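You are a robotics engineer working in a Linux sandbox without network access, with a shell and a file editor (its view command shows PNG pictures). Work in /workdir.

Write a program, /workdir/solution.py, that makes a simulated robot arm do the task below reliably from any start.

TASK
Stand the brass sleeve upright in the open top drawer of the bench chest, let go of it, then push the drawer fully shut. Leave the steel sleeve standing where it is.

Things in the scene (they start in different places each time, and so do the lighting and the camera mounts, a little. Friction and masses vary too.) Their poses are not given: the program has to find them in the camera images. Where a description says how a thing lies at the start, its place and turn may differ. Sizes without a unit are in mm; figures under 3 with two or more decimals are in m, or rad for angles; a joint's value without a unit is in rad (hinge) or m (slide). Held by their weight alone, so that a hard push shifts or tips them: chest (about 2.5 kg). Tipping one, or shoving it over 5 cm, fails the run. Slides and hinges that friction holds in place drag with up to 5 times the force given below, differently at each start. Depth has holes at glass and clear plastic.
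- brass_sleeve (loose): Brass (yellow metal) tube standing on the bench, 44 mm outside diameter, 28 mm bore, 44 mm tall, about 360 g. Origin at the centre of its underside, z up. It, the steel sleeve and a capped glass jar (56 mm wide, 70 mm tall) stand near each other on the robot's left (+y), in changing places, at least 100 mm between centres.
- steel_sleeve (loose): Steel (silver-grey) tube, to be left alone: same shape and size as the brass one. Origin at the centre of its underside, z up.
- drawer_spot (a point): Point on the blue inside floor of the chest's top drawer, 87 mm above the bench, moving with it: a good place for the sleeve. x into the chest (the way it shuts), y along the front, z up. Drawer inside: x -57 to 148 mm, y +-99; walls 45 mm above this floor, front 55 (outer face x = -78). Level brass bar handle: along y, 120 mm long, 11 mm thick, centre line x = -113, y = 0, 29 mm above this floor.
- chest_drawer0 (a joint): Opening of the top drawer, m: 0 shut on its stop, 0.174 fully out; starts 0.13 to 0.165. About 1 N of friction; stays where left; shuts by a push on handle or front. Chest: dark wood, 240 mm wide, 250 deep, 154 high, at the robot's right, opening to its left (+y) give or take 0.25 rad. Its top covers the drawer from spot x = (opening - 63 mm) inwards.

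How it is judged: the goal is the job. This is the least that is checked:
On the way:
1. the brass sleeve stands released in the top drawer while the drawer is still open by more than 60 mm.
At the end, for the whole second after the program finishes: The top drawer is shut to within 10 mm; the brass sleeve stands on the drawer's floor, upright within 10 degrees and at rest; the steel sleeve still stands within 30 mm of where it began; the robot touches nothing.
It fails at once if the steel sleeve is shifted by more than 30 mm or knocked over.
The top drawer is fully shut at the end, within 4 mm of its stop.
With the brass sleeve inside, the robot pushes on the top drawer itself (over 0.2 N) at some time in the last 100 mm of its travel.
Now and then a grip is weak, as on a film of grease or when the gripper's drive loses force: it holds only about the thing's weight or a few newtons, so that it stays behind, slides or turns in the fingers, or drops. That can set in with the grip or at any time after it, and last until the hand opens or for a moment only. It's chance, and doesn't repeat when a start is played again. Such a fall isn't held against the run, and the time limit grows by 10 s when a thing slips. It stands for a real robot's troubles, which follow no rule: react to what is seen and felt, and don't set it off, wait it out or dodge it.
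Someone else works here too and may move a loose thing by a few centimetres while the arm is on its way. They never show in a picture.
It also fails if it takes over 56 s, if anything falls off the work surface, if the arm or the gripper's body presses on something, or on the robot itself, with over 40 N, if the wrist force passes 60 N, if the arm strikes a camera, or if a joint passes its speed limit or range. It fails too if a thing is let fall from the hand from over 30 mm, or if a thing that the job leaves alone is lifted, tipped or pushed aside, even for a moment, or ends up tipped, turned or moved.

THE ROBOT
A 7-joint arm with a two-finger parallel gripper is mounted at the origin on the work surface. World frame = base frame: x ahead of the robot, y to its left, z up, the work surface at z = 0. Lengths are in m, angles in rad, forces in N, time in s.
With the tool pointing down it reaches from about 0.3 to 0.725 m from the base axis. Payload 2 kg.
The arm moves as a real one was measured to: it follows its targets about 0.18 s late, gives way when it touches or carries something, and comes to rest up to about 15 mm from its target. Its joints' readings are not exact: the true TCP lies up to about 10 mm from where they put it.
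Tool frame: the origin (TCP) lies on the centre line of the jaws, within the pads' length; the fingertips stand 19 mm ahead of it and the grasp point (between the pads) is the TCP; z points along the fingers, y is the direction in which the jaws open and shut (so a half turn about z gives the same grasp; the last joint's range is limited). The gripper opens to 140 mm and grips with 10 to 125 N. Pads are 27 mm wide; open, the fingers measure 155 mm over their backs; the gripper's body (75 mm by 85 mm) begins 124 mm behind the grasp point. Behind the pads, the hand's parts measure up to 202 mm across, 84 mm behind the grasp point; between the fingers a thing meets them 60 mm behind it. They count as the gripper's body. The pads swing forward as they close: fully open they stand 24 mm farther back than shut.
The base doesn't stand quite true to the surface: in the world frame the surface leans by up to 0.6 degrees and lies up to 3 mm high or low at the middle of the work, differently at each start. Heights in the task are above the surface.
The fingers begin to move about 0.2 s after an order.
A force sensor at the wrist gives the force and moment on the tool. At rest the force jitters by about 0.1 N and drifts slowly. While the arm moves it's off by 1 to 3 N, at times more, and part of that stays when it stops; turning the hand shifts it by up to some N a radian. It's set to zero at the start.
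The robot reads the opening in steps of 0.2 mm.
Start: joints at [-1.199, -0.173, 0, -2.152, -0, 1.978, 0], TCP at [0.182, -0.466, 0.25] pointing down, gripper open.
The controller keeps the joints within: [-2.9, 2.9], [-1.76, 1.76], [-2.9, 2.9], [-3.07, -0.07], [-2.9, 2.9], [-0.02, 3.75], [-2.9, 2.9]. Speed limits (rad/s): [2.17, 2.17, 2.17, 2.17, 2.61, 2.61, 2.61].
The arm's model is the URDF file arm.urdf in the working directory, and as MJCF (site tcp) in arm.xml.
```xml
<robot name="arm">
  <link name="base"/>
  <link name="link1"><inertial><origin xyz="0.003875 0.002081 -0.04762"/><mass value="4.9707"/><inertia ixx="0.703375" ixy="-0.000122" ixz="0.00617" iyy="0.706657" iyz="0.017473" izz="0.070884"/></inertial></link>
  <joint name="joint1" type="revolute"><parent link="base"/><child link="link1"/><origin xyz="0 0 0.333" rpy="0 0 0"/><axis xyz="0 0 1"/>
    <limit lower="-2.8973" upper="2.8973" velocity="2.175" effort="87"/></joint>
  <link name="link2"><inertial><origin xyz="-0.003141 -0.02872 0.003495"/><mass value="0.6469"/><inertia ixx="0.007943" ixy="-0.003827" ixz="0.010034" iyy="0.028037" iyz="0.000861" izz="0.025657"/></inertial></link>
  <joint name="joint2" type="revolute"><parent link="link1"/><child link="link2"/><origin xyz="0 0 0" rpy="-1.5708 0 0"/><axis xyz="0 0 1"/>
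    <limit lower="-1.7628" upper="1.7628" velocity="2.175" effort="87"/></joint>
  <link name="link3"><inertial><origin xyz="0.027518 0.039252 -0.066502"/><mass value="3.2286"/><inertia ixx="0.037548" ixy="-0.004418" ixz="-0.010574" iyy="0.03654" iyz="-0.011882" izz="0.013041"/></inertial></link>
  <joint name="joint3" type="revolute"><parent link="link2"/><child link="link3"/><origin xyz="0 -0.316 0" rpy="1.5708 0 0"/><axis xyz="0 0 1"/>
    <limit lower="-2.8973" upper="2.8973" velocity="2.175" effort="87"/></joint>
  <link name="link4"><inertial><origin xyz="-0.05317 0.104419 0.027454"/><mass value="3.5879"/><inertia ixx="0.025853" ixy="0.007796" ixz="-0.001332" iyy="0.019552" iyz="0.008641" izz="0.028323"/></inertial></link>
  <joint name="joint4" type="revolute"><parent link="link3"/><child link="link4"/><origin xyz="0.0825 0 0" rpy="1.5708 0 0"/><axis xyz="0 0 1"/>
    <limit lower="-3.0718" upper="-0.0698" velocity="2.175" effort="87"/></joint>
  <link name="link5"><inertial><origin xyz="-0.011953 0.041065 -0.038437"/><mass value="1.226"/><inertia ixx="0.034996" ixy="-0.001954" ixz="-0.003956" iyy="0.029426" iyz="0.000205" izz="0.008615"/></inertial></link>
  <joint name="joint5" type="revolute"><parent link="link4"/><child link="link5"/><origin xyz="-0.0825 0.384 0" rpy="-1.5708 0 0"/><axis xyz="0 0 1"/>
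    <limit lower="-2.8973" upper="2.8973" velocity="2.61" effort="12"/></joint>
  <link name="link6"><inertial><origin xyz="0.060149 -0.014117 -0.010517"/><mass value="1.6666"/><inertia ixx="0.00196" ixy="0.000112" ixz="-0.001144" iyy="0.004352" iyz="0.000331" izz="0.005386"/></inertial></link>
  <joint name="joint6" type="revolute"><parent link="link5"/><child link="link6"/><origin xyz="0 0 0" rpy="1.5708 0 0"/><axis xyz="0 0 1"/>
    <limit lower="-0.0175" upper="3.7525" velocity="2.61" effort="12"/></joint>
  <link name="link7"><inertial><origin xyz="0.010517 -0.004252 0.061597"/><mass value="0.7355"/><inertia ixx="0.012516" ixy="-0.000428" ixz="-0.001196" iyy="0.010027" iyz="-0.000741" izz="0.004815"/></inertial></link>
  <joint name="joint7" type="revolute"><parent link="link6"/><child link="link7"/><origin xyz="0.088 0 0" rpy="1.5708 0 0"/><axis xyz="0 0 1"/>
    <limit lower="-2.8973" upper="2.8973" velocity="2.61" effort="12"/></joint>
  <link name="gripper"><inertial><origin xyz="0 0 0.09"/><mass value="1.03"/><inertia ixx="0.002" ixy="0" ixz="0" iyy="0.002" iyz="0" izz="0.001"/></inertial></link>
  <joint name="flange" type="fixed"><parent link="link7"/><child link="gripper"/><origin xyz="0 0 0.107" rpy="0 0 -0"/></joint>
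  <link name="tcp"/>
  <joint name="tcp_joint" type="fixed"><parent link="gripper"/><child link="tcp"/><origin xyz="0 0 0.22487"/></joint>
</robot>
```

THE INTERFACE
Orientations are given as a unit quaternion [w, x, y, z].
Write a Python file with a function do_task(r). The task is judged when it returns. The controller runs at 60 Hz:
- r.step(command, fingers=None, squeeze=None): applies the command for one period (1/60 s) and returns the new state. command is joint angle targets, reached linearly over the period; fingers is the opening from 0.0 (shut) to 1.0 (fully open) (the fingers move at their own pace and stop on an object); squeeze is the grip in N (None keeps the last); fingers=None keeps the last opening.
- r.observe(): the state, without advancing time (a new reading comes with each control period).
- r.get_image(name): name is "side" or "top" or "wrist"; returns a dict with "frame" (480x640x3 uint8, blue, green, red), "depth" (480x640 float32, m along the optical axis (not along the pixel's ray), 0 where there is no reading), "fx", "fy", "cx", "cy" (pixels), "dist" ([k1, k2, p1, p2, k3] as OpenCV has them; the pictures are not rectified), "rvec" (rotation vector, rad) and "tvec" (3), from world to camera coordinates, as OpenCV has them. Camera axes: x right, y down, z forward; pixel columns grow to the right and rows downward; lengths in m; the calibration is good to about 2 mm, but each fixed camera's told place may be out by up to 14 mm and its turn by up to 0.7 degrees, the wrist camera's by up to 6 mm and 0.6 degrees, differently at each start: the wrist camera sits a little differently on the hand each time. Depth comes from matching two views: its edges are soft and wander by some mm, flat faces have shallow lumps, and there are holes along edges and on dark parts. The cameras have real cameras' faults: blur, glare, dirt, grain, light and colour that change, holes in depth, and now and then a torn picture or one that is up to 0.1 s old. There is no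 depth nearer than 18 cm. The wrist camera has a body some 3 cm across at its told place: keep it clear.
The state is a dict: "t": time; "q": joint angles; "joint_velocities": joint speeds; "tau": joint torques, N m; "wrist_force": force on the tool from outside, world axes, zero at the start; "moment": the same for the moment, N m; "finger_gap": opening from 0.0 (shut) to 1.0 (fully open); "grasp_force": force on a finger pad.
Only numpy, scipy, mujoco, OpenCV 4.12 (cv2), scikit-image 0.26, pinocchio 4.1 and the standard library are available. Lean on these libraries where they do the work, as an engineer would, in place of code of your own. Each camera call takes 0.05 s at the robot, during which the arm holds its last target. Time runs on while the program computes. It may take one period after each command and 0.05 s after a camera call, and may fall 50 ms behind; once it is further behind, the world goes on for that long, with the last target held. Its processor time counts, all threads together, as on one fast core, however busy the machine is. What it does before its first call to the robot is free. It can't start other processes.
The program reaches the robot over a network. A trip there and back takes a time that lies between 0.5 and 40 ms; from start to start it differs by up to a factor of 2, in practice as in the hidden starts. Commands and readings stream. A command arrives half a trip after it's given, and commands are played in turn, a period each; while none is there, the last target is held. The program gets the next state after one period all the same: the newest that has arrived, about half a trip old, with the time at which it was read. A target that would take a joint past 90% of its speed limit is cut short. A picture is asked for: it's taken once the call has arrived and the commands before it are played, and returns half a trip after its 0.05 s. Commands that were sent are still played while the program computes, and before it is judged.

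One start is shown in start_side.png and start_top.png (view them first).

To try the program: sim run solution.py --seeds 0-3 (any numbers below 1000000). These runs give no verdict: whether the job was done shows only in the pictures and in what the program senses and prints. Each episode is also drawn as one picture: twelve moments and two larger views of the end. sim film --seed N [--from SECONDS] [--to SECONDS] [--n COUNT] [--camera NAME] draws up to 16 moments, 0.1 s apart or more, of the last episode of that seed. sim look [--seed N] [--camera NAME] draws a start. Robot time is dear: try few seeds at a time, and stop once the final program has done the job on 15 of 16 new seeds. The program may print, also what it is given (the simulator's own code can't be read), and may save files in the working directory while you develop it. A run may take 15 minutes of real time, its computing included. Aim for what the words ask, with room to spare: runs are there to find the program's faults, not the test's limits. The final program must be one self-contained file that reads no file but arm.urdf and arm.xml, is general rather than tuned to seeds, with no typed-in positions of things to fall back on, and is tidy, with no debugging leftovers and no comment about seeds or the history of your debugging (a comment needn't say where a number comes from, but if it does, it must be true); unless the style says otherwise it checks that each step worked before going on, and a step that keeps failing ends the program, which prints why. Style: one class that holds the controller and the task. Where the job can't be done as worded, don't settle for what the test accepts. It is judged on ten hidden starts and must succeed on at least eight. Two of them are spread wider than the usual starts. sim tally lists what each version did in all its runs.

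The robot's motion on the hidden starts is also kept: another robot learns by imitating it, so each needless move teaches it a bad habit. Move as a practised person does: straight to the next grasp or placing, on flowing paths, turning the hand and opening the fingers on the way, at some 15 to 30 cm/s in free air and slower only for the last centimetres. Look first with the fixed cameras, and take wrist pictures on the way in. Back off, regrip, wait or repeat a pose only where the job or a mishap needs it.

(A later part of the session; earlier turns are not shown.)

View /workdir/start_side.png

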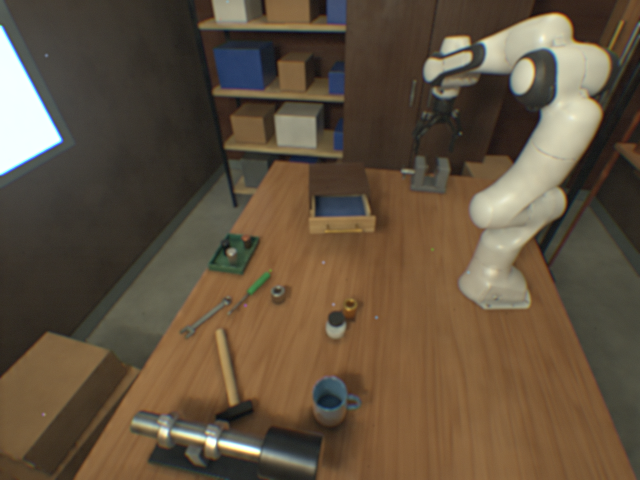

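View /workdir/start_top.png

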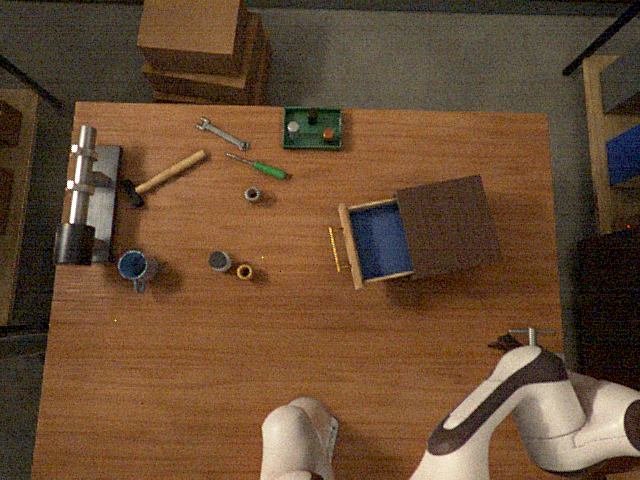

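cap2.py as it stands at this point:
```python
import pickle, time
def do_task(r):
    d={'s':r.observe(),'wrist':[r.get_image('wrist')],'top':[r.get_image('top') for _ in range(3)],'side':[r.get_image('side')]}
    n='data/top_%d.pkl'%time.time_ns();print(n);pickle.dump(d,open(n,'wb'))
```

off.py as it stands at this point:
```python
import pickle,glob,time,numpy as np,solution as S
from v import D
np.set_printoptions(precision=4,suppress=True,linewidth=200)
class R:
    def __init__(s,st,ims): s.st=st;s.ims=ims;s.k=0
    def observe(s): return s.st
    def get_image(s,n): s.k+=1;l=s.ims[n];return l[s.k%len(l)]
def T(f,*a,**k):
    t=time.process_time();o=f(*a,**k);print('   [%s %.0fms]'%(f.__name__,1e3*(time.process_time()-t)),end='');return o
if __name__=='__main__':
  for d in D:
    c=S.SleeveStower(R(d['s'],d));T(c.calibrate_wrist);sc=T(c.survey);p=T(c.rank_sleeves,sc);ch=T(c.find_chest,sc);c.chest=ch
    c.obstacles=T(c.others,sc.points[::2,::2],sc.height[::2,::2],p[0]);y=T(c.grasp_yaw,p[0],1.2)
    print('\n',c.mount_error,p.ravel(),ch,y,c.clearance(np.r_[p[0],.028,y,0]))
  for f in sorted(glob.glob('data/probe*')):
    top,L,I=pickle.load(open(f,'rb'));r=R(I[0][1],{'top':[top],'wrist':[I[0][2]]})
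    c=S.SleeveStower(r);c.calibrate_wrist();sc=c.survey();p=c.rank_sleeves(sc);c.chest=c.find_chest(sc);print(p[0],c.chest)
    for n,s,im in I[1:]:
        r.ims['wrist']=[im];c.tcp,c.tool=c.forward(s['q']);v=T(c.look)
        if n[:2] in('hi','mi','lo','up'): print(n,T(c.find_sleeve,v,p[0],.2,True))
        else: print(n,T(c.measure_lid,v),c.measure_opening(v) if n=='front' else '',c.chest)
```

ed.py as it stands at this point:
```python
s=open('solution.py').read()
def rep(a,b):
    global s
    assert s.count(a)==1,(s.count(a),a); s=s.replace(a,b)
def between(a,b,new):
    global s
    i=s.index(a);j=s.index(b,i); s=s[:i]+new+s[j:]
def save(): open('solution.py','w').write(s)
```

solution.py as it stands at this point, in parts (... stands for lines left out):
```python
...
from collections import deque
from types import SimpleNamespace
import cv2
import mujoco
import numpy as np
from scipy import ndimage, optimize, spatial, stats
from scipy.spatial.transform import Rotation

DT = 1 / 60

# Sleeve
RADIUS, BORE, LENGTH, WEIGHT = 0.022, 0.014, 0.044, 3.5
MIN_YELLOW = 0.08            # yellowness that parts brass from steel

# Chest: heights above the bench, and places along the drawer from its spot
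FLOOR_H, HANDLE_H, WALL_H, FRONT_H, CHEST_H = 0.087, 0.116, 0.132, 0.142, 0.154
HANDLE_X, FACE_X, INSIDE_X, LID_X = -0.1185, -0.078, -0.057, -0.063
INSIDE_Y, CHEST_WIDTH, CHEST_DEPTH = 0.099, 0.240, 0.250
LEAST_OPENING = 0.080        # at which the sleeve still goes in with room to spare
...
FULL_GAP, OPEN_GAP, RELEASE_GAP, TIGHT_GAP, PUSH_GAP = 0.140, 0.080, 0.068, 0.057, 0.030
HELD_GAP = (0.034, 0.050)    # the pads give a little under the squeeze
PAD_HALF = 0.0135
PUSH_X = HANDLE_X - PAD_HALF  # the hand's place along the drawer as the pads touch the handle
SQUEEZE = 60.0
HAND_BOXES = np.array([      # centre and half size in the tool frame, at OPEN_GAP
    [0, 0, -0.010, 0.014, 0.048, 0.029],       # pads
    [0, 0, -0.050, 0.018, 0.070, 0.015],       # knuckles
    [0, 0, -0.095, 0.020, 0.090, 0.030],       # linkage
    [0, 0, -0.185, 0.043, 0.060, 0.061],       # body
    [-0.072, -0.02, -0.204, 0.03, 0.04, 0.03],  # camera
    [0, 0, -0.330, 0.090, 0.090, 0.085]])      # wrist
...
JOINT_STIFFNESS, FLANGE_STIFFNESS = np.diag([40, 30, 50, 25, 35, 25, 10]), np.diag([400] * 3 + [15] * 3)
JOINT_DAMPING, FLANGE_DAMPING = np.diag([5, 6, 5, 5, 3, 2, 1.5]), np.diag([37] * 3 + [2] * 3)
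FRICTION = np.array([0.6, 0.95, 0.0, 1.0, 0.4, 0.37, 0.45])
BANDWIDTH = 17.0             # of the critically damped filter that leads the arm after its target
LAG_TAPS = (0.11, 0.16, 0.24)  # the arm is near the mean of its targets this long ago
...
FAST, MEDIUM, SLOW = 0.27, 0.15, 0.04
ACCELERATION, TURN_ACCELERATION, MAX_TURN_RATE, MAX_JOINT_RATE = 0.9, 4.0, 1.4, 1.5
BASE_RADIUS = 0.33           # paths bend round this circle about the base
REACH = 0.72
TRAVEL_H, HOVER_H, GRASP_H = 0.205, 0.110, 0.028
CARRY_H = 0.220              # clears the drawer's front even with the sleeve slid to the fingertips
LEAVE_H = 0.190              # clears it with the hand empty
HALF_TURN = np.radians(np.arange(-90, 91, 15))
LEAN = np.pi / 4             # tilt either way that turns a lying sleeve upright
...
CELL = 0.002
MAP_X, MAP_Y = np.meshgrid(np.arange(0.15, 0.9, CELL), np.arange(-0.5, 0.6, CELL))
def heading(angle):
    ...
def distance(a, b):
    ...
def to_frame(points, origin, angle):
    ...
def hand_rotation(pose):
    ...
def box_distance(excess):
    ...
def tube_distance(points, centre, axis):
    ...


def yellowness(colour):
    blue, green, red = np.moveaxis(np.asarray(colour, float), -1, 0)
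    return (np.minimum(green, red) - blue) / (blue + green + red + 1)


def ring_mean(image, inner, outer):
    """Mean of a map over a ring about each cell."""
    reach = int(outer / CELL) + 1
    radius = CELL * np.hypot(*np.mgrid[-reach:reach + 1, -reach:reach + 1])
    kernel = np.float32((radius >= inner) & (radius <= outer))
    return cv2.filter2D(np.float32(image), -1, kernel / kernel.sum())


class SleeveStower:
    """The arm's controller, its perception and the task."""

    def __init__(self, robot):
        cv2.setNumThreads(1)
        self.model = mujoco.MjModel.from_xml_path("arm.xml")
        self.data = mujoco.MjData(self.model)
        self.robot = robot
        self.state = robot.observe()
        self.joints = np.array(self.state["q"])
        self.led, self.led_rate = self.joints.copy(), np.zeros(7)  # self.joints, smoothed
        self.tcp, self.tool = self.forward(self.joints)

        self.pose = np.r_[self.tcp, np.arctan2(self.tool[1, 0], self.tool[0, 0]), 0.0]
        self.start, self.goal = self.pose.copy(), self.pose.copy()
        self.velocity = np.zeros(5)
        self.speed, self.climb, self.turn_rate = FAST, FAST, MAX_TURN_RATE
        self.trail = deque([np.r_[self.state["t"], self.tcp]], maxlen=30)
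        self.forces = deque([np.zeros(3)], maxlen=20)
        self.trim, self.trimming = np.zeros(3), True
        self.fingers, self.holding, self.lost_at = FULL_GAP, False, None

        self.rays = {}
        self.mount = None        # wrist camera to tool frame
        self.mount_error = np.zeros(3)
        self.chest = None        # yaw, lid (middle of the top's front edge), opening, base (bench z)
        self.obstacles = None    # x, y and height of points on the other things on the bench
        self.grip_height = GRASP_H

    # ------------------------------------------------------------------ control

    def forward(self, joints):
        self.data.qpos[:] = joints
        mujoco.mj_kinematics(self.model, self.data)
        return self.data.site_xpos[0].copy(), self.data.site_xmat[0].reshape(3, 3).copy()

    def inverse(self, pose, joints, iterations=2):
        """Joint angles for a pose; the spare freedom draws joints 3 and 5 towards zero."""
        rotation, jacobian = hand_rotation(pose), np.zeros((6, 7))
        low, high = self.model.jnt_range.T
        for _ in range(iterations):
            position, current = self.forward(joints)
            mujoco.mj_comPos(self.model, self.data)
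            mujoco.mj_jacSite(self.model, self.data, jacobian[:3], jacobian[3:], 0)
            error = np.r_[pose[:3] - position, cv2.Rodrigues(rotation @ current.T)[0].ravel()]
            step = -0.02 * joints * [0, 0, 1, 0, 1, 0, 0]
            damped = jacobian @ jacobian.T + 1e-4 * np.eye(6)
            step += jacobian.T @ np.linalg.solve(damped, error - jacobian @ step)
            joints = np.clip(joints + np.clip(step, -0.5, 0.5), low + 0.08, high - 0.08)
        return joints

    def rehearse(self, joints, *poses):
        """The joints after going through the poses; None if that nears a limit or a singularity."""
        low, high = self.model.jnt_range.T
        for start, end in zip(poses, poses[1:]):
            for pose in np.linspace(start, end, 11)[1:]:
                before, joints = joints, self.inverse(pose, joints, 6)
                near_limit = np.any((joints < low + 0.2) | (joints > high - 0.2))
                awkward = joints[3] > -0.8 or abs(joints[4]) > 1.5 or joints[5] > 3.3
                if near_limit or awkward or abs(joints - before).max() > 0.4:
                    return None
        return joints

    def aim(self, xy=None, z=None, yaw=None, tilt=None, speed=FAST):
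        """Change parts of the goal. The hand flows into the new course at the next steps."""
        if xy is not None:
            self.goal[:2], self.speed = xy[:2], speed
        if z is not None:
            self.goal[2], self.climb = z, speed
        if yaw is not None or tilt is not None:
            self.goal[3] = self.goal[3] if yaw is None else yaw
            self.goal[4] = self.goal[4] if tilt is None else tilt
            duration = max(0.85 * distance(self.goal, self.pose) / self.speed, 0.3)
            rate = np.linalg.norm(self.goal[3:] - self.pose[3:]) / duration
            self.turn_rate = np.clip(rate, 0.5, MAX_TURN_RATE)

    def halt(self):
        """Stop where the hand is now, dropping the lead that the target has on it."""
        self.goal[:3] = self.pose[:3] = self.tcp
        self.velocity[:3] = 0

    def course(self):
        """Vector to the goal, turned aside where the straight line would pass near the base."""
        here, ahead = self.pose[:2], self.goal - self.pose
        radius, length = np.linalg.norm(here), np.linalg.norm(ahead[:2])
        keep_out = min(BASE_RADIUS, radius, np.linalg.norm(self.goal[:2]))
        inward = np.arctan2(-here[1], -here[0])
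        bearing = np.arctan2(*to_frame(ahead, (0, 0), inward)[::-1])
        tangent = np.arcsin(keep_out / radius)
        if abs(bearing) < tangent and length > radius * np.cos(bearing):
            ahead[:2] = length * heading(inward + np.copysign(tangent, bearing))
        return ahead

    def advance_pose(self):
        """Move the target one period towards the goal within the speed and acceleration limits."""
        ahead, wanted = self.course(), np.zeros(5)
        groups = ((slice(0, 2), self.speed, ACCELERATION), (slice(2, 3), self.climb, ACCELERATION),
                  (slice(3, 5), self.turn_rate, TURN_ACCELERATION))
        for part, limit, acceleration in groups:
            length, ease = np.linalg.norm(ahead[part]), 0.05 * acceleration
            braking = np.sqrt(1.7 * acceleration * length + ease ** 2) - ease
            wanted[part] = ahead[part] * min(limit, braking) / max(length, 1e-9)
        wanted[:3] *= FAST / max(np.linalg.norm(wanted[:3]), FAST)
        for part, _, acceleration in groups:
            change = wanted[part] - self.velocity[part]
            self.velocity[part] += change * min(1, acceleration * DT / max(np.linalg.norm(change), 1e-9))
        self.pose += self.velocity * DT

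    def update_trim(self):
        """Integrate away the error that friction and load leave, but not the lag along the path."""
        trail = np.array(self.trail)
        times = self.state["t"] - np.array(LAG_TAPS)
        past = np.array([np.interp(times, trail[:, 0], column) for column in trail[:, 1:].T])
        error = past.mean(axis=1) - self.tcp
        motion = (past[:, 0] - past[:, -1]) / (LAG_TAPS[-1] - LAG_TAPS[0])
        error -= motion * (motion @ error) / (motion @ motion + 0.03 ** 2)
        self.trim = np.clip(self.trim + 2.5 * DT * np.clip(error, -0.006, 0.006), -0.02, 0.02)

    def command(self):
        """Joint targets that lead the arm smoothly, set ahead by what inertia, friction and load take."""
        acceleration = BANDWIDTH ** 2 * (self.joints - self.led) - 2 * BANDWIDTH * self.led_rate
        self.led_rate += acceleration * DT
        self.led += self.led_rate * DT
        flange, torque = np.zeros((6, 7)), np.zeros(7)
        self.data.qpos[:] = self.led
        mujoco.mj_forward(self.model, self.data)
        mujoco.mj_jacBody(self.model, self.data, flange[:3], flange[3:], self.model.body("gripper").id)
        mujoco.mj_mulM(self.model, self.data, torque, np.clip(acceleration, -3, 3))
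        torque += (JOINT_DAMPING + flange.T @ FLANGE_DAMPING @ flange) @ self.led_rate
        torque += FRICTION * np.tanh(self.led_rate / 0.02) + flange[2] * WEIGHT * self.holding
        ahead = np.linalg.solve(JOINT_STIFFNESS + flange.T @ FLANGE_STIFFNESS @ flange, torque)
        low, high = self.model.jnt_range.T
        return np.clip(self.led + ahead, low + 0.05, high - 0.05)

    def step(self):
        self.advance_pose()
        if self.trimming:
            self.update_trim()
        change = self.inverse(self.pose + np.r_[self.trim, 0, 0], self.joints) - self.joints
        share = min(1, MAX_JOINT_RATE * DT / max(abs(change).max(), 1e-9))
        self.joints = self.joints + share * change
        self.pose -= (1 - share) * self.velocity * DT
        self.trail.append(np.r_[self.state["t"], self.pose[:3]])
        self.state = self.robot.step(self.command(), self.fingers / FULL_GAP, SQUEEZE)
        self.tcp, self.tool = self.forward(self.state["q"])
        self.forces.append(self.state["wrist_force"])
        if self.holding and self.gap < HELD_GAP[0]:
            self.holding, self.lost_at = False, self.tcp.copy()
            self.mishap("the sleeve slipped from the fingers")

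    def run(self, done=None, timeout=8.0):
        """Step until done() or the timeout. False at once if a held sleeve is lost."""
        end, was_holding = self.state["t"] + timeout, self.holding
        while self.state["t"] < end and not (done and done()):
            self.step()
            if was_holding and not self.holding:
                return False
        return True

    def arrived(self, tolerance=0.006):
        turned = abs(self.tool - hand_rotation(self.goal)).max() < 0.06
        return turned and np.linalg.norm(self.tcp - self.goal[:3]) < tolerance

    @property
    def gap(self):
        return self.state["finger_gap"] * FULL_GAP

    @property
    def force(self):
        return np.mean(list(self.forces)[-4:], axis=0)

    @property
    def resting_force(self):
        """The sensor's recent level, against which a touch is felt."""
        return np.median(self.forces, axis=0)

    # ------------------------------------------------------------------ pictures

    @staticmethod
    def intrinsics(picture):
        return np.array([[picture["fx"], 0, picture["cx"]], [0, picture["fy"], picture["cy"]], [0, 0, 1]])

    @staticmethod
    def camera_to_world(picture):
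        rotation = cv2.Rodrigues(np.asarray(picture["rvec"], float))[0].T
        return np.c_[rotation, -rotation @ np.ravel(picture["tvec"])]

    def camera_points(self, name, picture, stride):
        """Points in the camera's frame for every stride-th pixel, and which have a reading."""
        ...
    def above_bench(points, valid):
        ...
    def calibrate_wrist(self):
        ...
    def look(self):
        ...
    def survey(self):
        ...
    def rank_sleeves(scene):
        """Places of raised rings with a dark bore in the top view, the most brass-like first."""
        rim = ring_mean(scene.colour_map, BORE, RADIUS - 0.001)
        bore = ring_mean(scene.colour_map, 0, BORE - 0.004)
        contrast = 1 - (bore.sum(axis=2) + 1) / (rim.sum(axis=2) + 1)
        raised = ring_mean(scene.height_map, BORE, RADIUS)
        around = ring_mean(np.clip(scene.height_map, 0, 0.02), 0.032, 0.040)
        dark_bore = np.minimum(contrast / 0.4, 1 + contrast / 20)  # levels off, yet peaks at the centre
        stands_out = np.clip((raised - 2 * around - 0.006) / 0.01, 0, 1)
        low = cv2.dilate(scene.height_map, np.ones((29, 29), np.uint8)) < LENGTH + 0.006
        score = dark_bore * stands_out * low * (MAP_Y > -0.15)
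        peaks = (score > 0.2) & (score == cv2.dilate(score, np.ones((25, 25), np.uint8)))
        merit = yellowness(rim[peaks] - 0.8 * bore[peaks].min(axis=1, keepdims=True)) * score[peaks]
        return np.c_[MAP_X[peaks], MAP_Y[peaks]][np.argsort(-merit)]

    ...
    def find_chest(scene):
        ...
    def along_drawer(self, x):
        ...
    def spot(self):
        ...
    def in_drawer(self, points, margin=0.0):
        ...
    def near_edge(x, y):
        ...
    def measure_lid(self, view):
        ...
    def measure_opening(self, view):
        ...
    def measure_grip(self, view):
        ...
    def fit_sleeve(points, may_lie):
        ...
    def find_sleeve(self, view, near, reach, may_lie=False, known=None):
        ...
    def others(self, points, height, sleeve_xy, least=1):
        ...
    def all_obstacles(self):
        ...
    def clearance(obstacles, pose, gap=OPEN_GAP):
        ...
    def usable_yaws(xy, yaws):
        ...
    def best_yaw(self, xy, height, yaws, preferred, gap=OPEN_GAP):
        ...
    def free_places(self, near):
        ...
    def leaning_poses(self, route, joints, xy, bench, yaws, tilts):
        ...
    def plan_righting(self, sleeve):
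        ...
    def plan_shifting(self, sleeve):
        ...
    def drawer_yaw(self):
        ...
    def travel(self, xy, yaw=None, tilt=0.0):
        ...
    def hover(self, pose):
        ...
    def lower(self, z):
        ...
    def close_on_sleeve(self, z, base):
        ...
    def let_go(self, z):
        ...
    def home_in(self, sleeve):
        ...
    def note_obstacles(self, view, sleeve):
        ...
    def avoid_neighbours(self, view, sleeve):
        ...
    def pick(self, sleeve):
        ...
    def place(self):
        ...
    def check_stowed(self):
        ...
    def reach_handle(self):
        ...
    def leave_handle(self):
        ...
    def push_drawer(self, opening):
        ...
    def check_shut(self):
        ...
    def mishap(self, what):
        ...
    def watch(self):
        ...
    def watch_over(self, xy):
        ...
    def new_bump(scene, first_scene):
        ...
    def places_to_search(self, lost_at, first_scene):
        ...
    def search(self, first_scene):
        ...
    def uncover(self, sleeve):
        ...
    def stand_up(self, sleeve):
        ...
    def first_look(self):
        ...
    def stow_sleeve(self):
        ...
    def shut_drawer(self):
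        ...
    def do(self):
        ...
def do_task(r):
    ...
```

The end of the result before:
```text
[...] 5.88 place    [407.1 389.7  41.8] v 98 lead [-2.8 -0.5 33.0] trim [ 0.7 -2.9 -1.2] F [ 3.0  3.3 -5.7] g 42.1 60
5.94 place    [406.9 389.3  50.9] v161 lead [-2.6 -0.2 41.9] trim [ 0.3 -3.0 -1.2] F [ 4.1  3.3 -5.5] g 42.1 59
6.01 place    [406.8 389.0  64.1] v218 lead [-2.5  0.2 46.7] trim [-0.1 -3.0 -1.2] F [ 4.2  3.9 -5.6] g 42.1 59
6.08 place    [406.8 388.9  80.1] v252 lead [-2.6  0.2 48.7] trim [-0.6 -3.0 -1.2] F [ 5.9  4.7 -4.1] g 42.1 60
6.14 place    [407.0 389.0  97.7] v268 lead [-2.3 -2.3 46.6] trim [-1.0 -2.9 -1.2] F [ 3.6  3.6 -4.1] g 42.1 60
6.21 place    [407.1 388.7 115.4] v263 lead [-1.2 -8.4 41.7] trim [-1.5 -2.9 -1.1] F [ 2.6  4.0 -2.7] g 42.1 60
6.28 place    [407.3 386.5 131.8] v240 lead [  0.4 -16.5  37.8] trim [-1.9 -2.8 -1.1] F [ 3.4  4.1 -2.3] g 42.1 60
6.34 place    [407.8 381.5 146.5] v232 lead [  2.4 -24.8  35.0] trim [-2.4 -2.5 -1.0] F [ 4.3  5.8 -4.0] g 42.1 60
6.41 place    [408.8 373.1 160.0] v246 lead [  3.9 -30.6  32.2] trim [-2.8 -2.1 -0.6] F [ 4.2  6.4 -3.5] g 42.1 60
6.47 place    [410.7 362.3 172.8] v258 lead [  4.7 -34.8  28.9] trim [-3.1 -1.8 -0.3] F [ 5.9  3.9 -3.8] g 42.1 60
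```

```bash
cd /workdir; sim run cap2.py --seeds 100-123 | grep -c data; cat > off8.py <<'E'
from off import *
from solution import *
import sys
V=[]
for f in sorted(glob.glob('data/top_*')):
    d=pickle.load(open(f,'rb'));c=S.SleeveStower(R(d['s'],d));c.calibrate_wrist();scene,sl=c.first_look();P=c.rank_sleeves(scene)
    rim = ring_mean(scene.colour_map, BORE, RADIUS - 0.001);bore = ring_mean(scene.colour_map, 0, BORE - 0.004)
    contrast = 1 - (bore.sum(axis=2) + 1) / (rim.sum(axis=2) + 1)
    raised = ring_mean(scene.height_map, BORE, RADIUS);sur=ring_mean(np.clip(scene.height_map, 0, 0.02), 0.032, 0.040)
    im=scene.colour_map[::-1].copy() if 0 else scene.colour_map.copy()
    print(f[-10:-4],'open %.3f yaw %.2f'%(c.chest.opening,c.chest.yaw),c.chest.lid.round(2),c.mount_error[:2],end=' | ')
    for k,p in enumerate(P):
        j,i=np.round((p-[.15,-.5])/CELL).astype(int);cv2.circle(im,(j,i),17,(0,255,0) if k==0 else (255,255,0),1)
        print('(%.2f %.2f) c%.2f r%.0f s%.0f y%.2f'%(*p,contrast[i,j],raised[i,j]*1e3,sur[i,j]*1e3,yellowness(rim[i,j]-.8*bore[i,j].min())),end=' | ')
    print();V.append(im[150:,20:])
while len(V)%5:V.append(V[0]*0)
cv2.imwrite('pics/a.png',np.vstack([np.hstack(V[i:i+5]) for i in range(0,len(V),5)]))
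E
python3 off8.py
```

View /workdir/pics/a.png

```text
24
173469 open 0.149 yaw -1.72 [ 0.48 -0.19] [-0.004   0.0029] | (0.66 0.22) c0.54 r25 s1 y0.03 | 
143709 open 0.153 yaw -1.67 [ 0.47 -0.34] [-0.002   0.0003] | (0.47 0.27) c0.74 r26 s1 y0.18 | (0.64 0.26) c0.71 r26 s2 y0.06 | 
571759 open 0.162 yaw -1.80 [ 0.53 -0.33] [ 0.0032 -0.0004] | (0.54 0.24) c0.77 r28 s2 y0.18 | (0.44 0.15) c0.88 r25 s1 y0.05 | 
349988 open 0.140 yaw -1.54 [ 0.59 -0.32] [ 0.0034 -0.0004] | (0.57 0.08) c0.73 r27 s2 y0.18 | (0.59 0.22) c0.73 r27 s2 y0.05 | 
203857 open 0.161 yaw -1.38 [ 0.55 -0.2 ] [ 0.0029 -0.0029] | (0.48 0.09) c0.62 r28 s1 y0.20 | (0.62 0.18) c0.53 r27 s1 y0.08 | 
683947 open 0.165 yaw -1.59 [ 0.53 -0.4 ] [ 0.0001 -0.0005] | (0.36 0.24) c0.83 r27 s3 y0.17 | (0.47 0.08) c0.85 r25 s0 y0.03 | 
887044 open 0.142 yaw -1.74 [ 0.56 -0.24] [0.0031 0.0013] | (0.56 0.33) c0.79 r28 s3 y0.17 | (0.47 0.12) c0.84 r28 s2 y0.06 | 
287845 open 0.142 yaw -1.58 [ 0.63 -0.22] [-0.0006 -0.0052] | (0.51 0.19) c0.71 r26 s1 y0.20 | (0.50 0.32) c0.72 r29 s3 y0.03 | 
825834 open 0.149 yaw -1.46 [ 0.53 -0.3 ] [ 0.0002 -0.0013] | (0.43 0.27) c0.80 r29 s2 y0.17 | (0.44 0.09) c0.82 r24 s1 y0.04 | 
618785 open 0.141 yaw -1.62 [ 0.57 -0.34] [ 0.0035 -0.    ] | (0.62 0.16) c0.77 r28 s1 y0.17 | (0.48 0.12) c0.82 r24 s2 y0.04 | 
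907696 open 0.138 yaw -1.58 [ 0.48 -0.23] [ 0.0036 -0.0001] | (0.55 0.23) c0.76 r29 s1 y0.18 | (0.63 0.23) c0.73 r25 s1 y0.06 | 
438564 open 0.150 yaw -1.64 [ 0.51 -0.29] [-0.002  -0.0063] | (0.54 0.34) c0.68 r23 s1 y0.08 | (0.43 0.11) c0.81 r24 s1 y0.03 | 
170853 open 0.155 yaw -1.51 [ 0.47 -0.29] [ 0.0014 -0.0013] | (0.39 0.24) c0.70 r27 s1 y0.19 | (0.44 0.15) c0.69 r23 s0 y0.06 | 
456873 open 0.132 yaw -1.78 [ 0.59 -0.29] [-0.0008 -0.0038] | (0.63 0.25) c0.62 r29 s2 y0.18 | (0.47 0.31) c0.72 r28 s2 y0.05 | 
024961 open 0.151 yaw -1.47 [ 0.48 -0.3 ] [ 0.0019 -0.0004] | (0.50 0.26) c0.76 r26 s1 y0.18 | (0.41 0.28) c0.84 r27 s3 y0.05 | 
359753 open 0.147 yaw -1.52 [ 0.48 -0.38] [-0.0047 -0.0008] | (0.63 0.19) c0.66 r28 s1 y0.19 | (0.53 0.34) c0.65 r28 s2 y0.04 | 
347766 open 0.126 yaw -1.43 [ 0.48 -0.25] [-0.0032  0.0003] | (0.55 0.21) c0.67 r26 s1 y0.16 | (0.64 0.17) c0.60 r27 s2 y0.06 | 
619767 open 0.145 yaw -1.64 [ 0.55 -0.25] [-0.0024 -0.0004] | (0.53 0.28) c0.71 r26 s2 y0.19 | (0.47 0.33) c0.75 r27 s2 y0.06 | 
760645 open 0.149 yaw -1.35 [ 0.51 -0.32] [-0.0053  0.0032] | (0.52 0.21) c0.58 r24 s1 y0.17 | (0.48 0.28) c0.62 r26 s1 y0.02 | 
362540 open 0.147 yaw -1.71 [ 0.59 -0.19] [-0.0006  0.002 ] | (0.52 0.22) c0.56 r30 s4 y0.18 | (0.43 0.18) c0.65 r23 s2 y0.04 | 
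922094 open 0.156 yaw -1.75 [ 0.56 -0.25] [ 0.0061 -0.0016] | (0.61 0.36) c0.69 r27 s2 y0.18 | (0.62 0.22) c0.71 r28 s2 y0.03 | 
784723 open 0.148 yaw -1.56 [ 0.52 -0.27] [-0.003  -0.0032] | (0.43 0.12) c0.75 r23 s1 y0.17 | (0.47 0.30) c0.77 r28 s2 y0.06 | 
636692 open 0.157 yaw -1.72 [ 0.56 -0.32] [ 0.0012 -0.0011] | (0.57 0.18) c0.73 r26 s1 y0.18 | (0.43 0.16) c0.81 r23 s1 y0.06 | 
691891 open 0.150 yaw -1.50 [ 0.48 -0.44] [-0.0015  0.0027] | (0.54 0.09) c0.76 r23 s2 y0.18 | (0.51 0.26) c0.85 r27 s1 y0.02 | 
646952 open 0.134 yaw -1.72 [ 0.51 -0.32] [0.0016 0.0005] | (0.60 0.19) c0.83 r24 s2 y0.18 | (0.63 0.26) c0.89 r26 s2 y0.05 |
```

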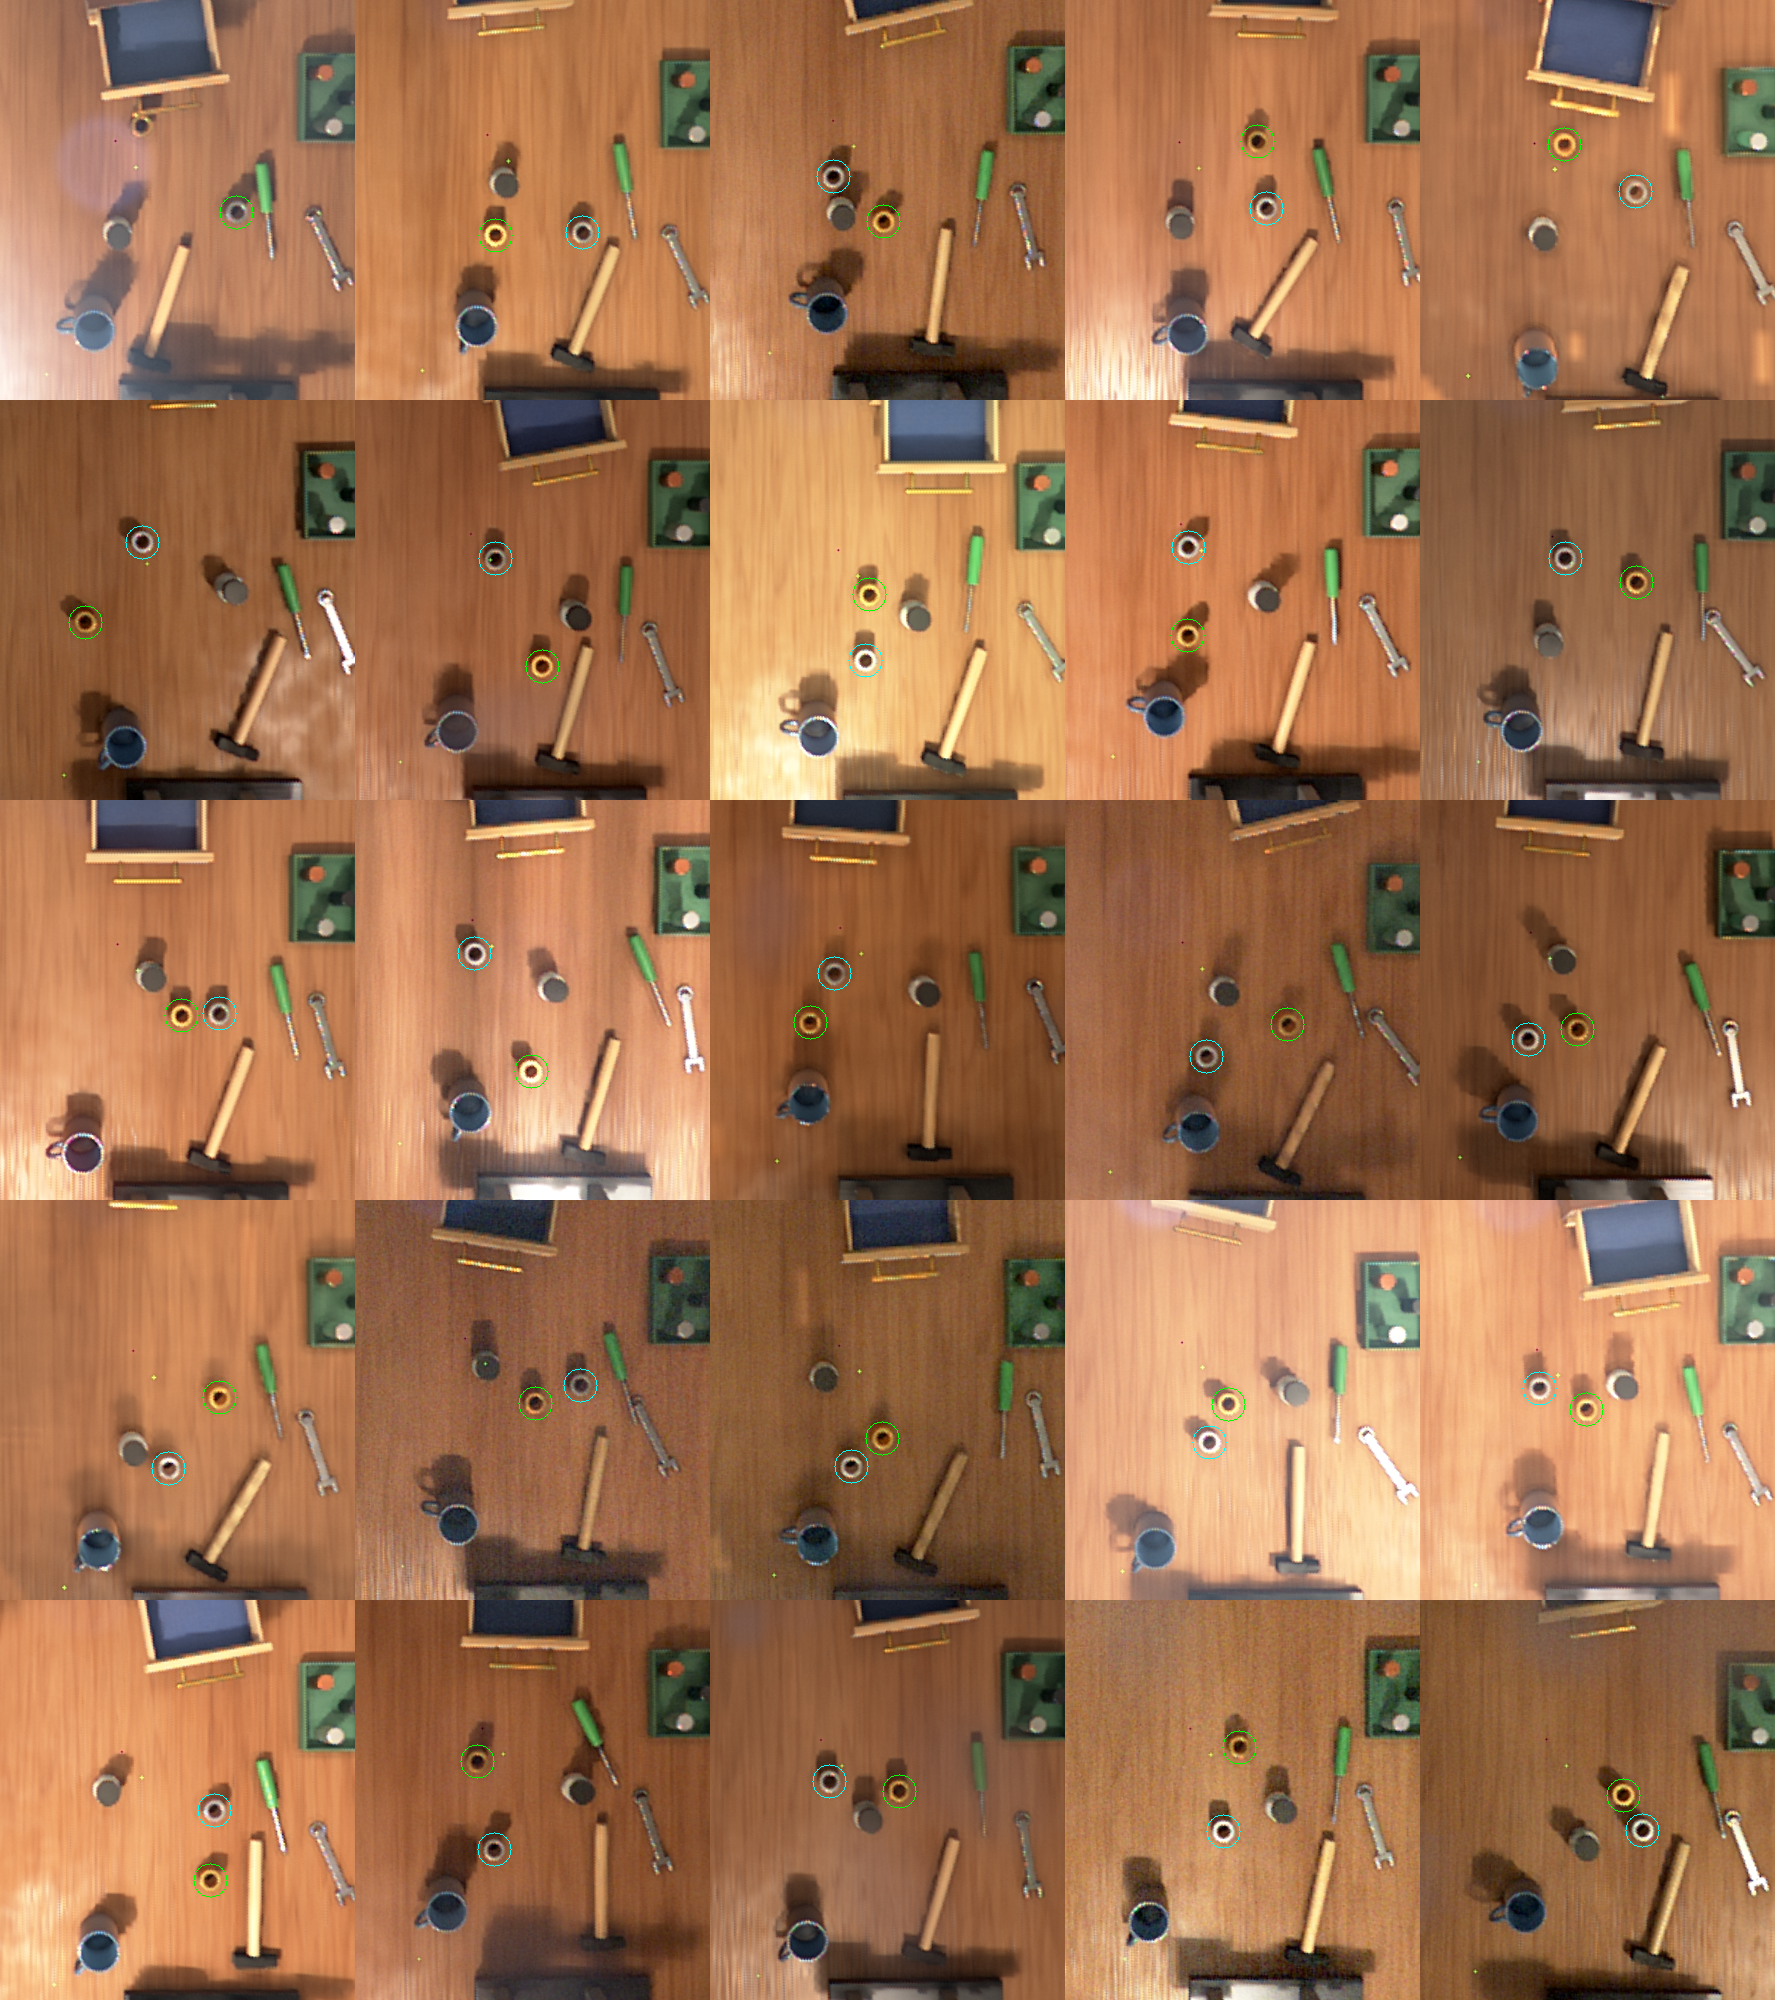

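```bash
cd /workdir; cp solution.py v1.py; python3 - <<'E'
from ed import *
between("def ring_mean(","class SleeveStower",'''def ring(inner, outer):
    """The map cells between two radii, as a filter kernel."""
    reach = int(outer / CELL) + 1
    radius = CELL * np.hypot(*np.mgrid[-reach:reach + 1, -reach:reach + 1])
    return np.uint8((radius >= inner) & (radius <= outer))


def ring_mean(image, inner, outer):
    """Mean of a map over a ring about each cell."""
    kernel = ring(inner, outer)
    return cv2.filter2D(np.float32(image), -1, np.float32(kernel / kernel.sum()))


''')
between('        """Places of raised rings',"    @staticmethod\n    def find_chest",'''        """Places of raised, unbroken rims round a dark bore in the top view, the most brass-like first."""
        rim = ring_mean(scene.colour_map, BORE, RADIUS - 0.001)
        bore = ring_mean(scene.colour_map, 0, BORE - 0.004)
        brightness = cv2.GaussianBlur(np.float32(scene.colour_map).sum(axis=2), (0, 0), 1)
        darkest_rim = cv2.erode(brightness, ring(0.017, 0.019))
        contrast = (darkest_rim - bore.sum(axis=2)) / (rim.sum(axis=2) + 1)
        raised = ring_mean(scene.height_map, BORE, RADIUS)
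        score = contrast * (raised > 0.015) * (raised < 0.055) * (MAP_Y > -0.15)
        peaks = (score > MIN_CONTRAST) & (score == cv2.dilate(score, np.ones((25, 25), np.uint8)))
        yellow = yellowness(rim[peaks] - 0.8 * bore[peaks].min(axis=1, keepdims=True))
        merit = yellow * np.minimum(score[peaks], 0.25)
        return np.c_[MAP_X[peaks], MAP_Y[peaks]][np.argsort(-merit)]

''')
rep("MIN_YELLOW = 0.08 ","MIN_CONTRAST = 0.08          # of a rim against its bore, from the top camera\nMIN_YELLOW = 0.08 ")
save()
E
sed -i "s/    contrast = 1 - .*/    contrast = (cv2.erode(cv2.GaussianBlur(np.float32(scene.colour_map).sum(axis=2),(0,0),1),ring(.017,.019))-bore.sum(2))\/(rim.sum(2)+1)/; s/sorted(glob.glob('data\/top_\*'))/sorted(glob.glob('data\/top_*'))+sorted(glob.glob('data\/cap*'))/; s/'open %.3f yaw %.2f'%(c.chest.opening,c.chest.yaw),c.chest.lid.round(2),c.mount_error\[:2\],//" off8.py; python3 off8.py
```

```text
173469 | (0.47 0.05) c0.44 r29 s7 y0.14 | (0.66 0.22) c0.44 r24 s2 y0.03 | (0.88 -0.01) c0.11 r21 s8 y-0.09 | 
143709 | (0.47 0.27) c0.67 r26 s1 y0.18 | (0.65 0.26) c0.62 r25 s3 y0.06 | (0.40 0.49) c0.09 r26 s8 y0.13 | (0.68 0.60) c0.12 r21 s9 y0.02 | (0.89 0.01) c0.41 r16 s6 y-0.01 | 
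571759 | (0.54 0.24) c0.66 r27 s2 y0.18 | (0.81 -0.07) c0.26 r23 s11 y0.15 | (0.88 -0.02) c0.30 r24 s11 y0.06 | (0.48 0.55) c0.09 r17 s12 y0.15 | (0.44 0.15) c0.73 r25 s1 y0.05 | 
349988 | (0.58 0.08) c0.62 r27 s2 y0.18 | (0.82 -0.06) c0.17 r19 s10 y0.15 | (0.59 0.22) c0.56 r28 s2 y0.05 | (0.88 -0.01) c0.23 r21 s8 y0.01 | 
203857 | (0.48 0.09) c0.51 r28 s1 y0.20 | (0.82 -0.03) c0.18 r24 s11 y0.17 | (0.62 0.18) c0.44 r28 s1 y0.08 | (0.89 0.02) c0.34 r19 s7 y0.03 | 
683947 | (0.36 0.24) c0.72 r27 s3 y0.17 | (0.46 0.60) c0.23 r25 s13 y0.12 | (0.82 -0.06) c0.08 r22 s10 y0.13 | (0.47 0.08) c0.72 r25 s0 y0.03 | (0.89 -0.01) c0.52 r26 s7 y0.01 | 
887044 | (0.56 0.33) c0.68 r28 s3 y0.17 | (0.80 -0.05) c0.10 r24 s11 y0.15 | (0.47 0.12) c0.72 r29 s2 y0.06 | (0.87 0.00) c0.35 r23 s8 y0.06 | 
287845 | (0.51 0.19) c0.64 r26 s1 y0.20 | (0.83 -0.04) c0.09 r23 s11 y0.17 | (0.50 0.32) c0.66 r27 s4 y0.04 | 
825834 | (0.44 0.27) c0.69 r29 s2 y0.17 | (0.81 -0.07) c0.24 r22 s11 y0.11 | (0.88 -0.02) c0.38 r23 s7 y0.04 | (0.44 0.09) c0.72 r24 s1 y0.04 | (0.40 0.42) c0.13 r31 s17 y-0.14 | 
618785 | (0.62 0.16) c0.61 r26 s1 y0.17 | (0.48 0.12) c0.71 r24 s2 y0.04 | (0.89 -0.01) c0.30 r26 s8 y0.00 | 
907696 | (0.55 0.23) c0.68 r28 s1 y0.17 | (0.63 0.23) c0.62 r24 s1 y0.06 | (0.86 -0.01) c0.22 r25 s9 y0.00 | 
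438564 | (0.54 0.34) c0.60 r23 s1 y0.08 | (0.43 0.11) c0.73 r23 s2 y0.03 | (0.88 -0.02) c0.34 r25 s9 y-0.00 | 
170853 | (0.39 0.24) c0.51 r26 s1 y0.19 | (0.82 -0.07) c0.29 r22 s10 y0.17 | (0.33 0.42) c0.13 r28 s6 y0.13 | (0.44 0.14) c0.53 r24 s0 y0.07 | (0.89 -0.02) c0.47 r20 s7 y0.06 | 
456873 | (0.64 0.25) c0.49 r27 s2 y0.18 | (0.82 -0.04) c0.20 r21 s11 y0.14 | (0.47 0.31) c0.63 r28 s2 y0.05 | (0.89 0.02) c0.34 r20 s7 y0.04 | 
024961 | (0.50 0.26) c0.61 r26 s1 y0.18 | (0.80 -0.07) c0.14 r22 s11 y0.19 | (0.61 0.52) c0.10 r15 s9 y0.17 | (0.41 0.28) c0.71 r27 s3 y0.05 | (0.87 -0.02) c0.39 r23 s8 y0.05 | 
359753 | (0.63 0.19) c0.55 r28 s1 y0.19 | (0.83 -0.05) c0.15 r21 s10 y0.17 | (0.53 0.33) c0.47 r30 s2 y0.04 | (0.38 0.49) c0.12 r20 s19 y-0.24 | 
347766 | (0.55 0.21) c0.53 r26 s1 y0.16 | (0.64 0.17) c0.49 r27 s2 y0.06 | (0.87 -0.00) c0.15 r24 s9 y0.01 | 
619767 | (0.54 0.28) c0.60 r26 s2 y0.19 | (0.81 -0.04) c0.15 r23 s10 y0.19 | (0.47 0.33) c0.57 r27 s2 y0.06 | (0.87 0.00) c0.33 r26 s10 y0.04 | (0.81 0.07) c0.11 r16 s7 y0.04 | 
760645 | (0.52 0.21) c0.52 r24 s1 y0.17 | (0.48 0.28) c0.55 r26 s1 y0.02 | (0.87 0.01) c0.12 r25 s10 y-0.05 | 
362540 | (0.52 0.22) c0.50 r30 s4 y0.18 | (0.81 -0.05) c0.10 r24 s11 y0.13 | (0.43 0.17) c0.52 r25 s2 y0.04 | (0.88 -0.00) c0.16 r21 s8 y-0.03 | 
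922094 | (0.61 0.36) c0.64 r27 s2 y0.18 | (0.81 -0.04) c0.13 r22 s10 y0.15 | (0.34 0.53) c0.09 r23 s7 y0.10 | (0.62 0.22) c0.60 r26 s3 y0.03 | (0.88 0.01) c0.17 r23 s7 y-0.00 | 
784723 | (0.44 0.12) c0.64 r21 s1 y0.17 | (0.80 -0.06) c0.23 r20 s9 y0.16 | (0.47 0.30) c0.64 r28 s2 y0.06 | (0.87 -0.02) c0.32 r22 s8 y0.04 | 
636692 | (0.57 0.18) c0.61 r27 s1 y0.18 | (0.43 0.16) c0.65 r22 s1 y0.06 | (0.86 -0.01) c0.32 r24 s10 y0.02 | 
691891 | (0.54 0.09) c0.58 r24 s1 y0.19 | (0.89 -0.02) c0.18 r25 s7 y0.09 | (0.89 0.06) c0.09 r15 s10 y0.09 | (0.51 0.26) c0.77 r27 s1 y0.02 | (0.34 0.43) c0.13 r25 s15 y-0.11 | 
646952 | (0.60 0.19) c0.72 r24 s2 y0.18 | (0.68 0.52) c0.15 r15 s8 y0.15 | (0.35 0.39) c0.10 r22 s10 y0.14 | (0.64 0.26) c0.72 r24 s3 y0.05 | (0.83 0.09) c0.08 r16 s8 y0.11 | (0.89 0.01) c0.36 r23 s8 y0.01 | 
188962 | (0.40 0.18) c0.71 r24 s1 y0.18 | (0.83 -0.05) c0.31 r22 s12 y0.16 | (0.53 0.14) c0.66 r24 s1 y0.07 | (0.46 0.45) c0.14 r27 s13 y-0.09 | 
441839 | (0.55 0.18) c0.60 r24 s3 y0.18 | (0.82 -0.05) c0.12 r23 s11 y0.16 | (0.49 0.25) c0.26 r22 s1 y0.07 | (0.89 -0.00) c0.42 r16 s6 y-0.00 | 
015919 | (0.37 0.27) c0.64 r28 s2 y0.16 | (0.80 -0.03) c0.15 r20 s11 y0.11 | (0.61 0.24) c0.68 r25 s1 y0.03 | (0.87 0.01) c0.13 r22 s8 y0.03 | 
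944507 | (0.33 0.31) c0.55 r24 s2 y0.18 | (0.82 -0.06) c0.09 r23 s11 y0.17 | (0.67 0.17) c0.52 r27 s3 y0.05 | (0.49 0.59) c0.12 r24 s16 y0.06 | (0.89 -0.01) c0.47 r21 s6 y0.02 | 
776152 | (0.70 0.09) c0.55 r22 s1 y0.16 | (0.33 0.42) c0.11 r18 s10 y0.04 | (0.42 0.17) c0.59 r27 s1 y0.01 | (0.88 -0.01) c0.13 r23 s7 y-0.09 | 
454329 | (0.60 0.16) c0.49 r24 s2 y0.20 | (0.81 -0.05) c0.26 r22 s10 y0.15 | (0.88 -0.00) c0.31 r22 s8 y0.05 | (0.48 0.17) c0.45 r23 s2 y0.05 |
```

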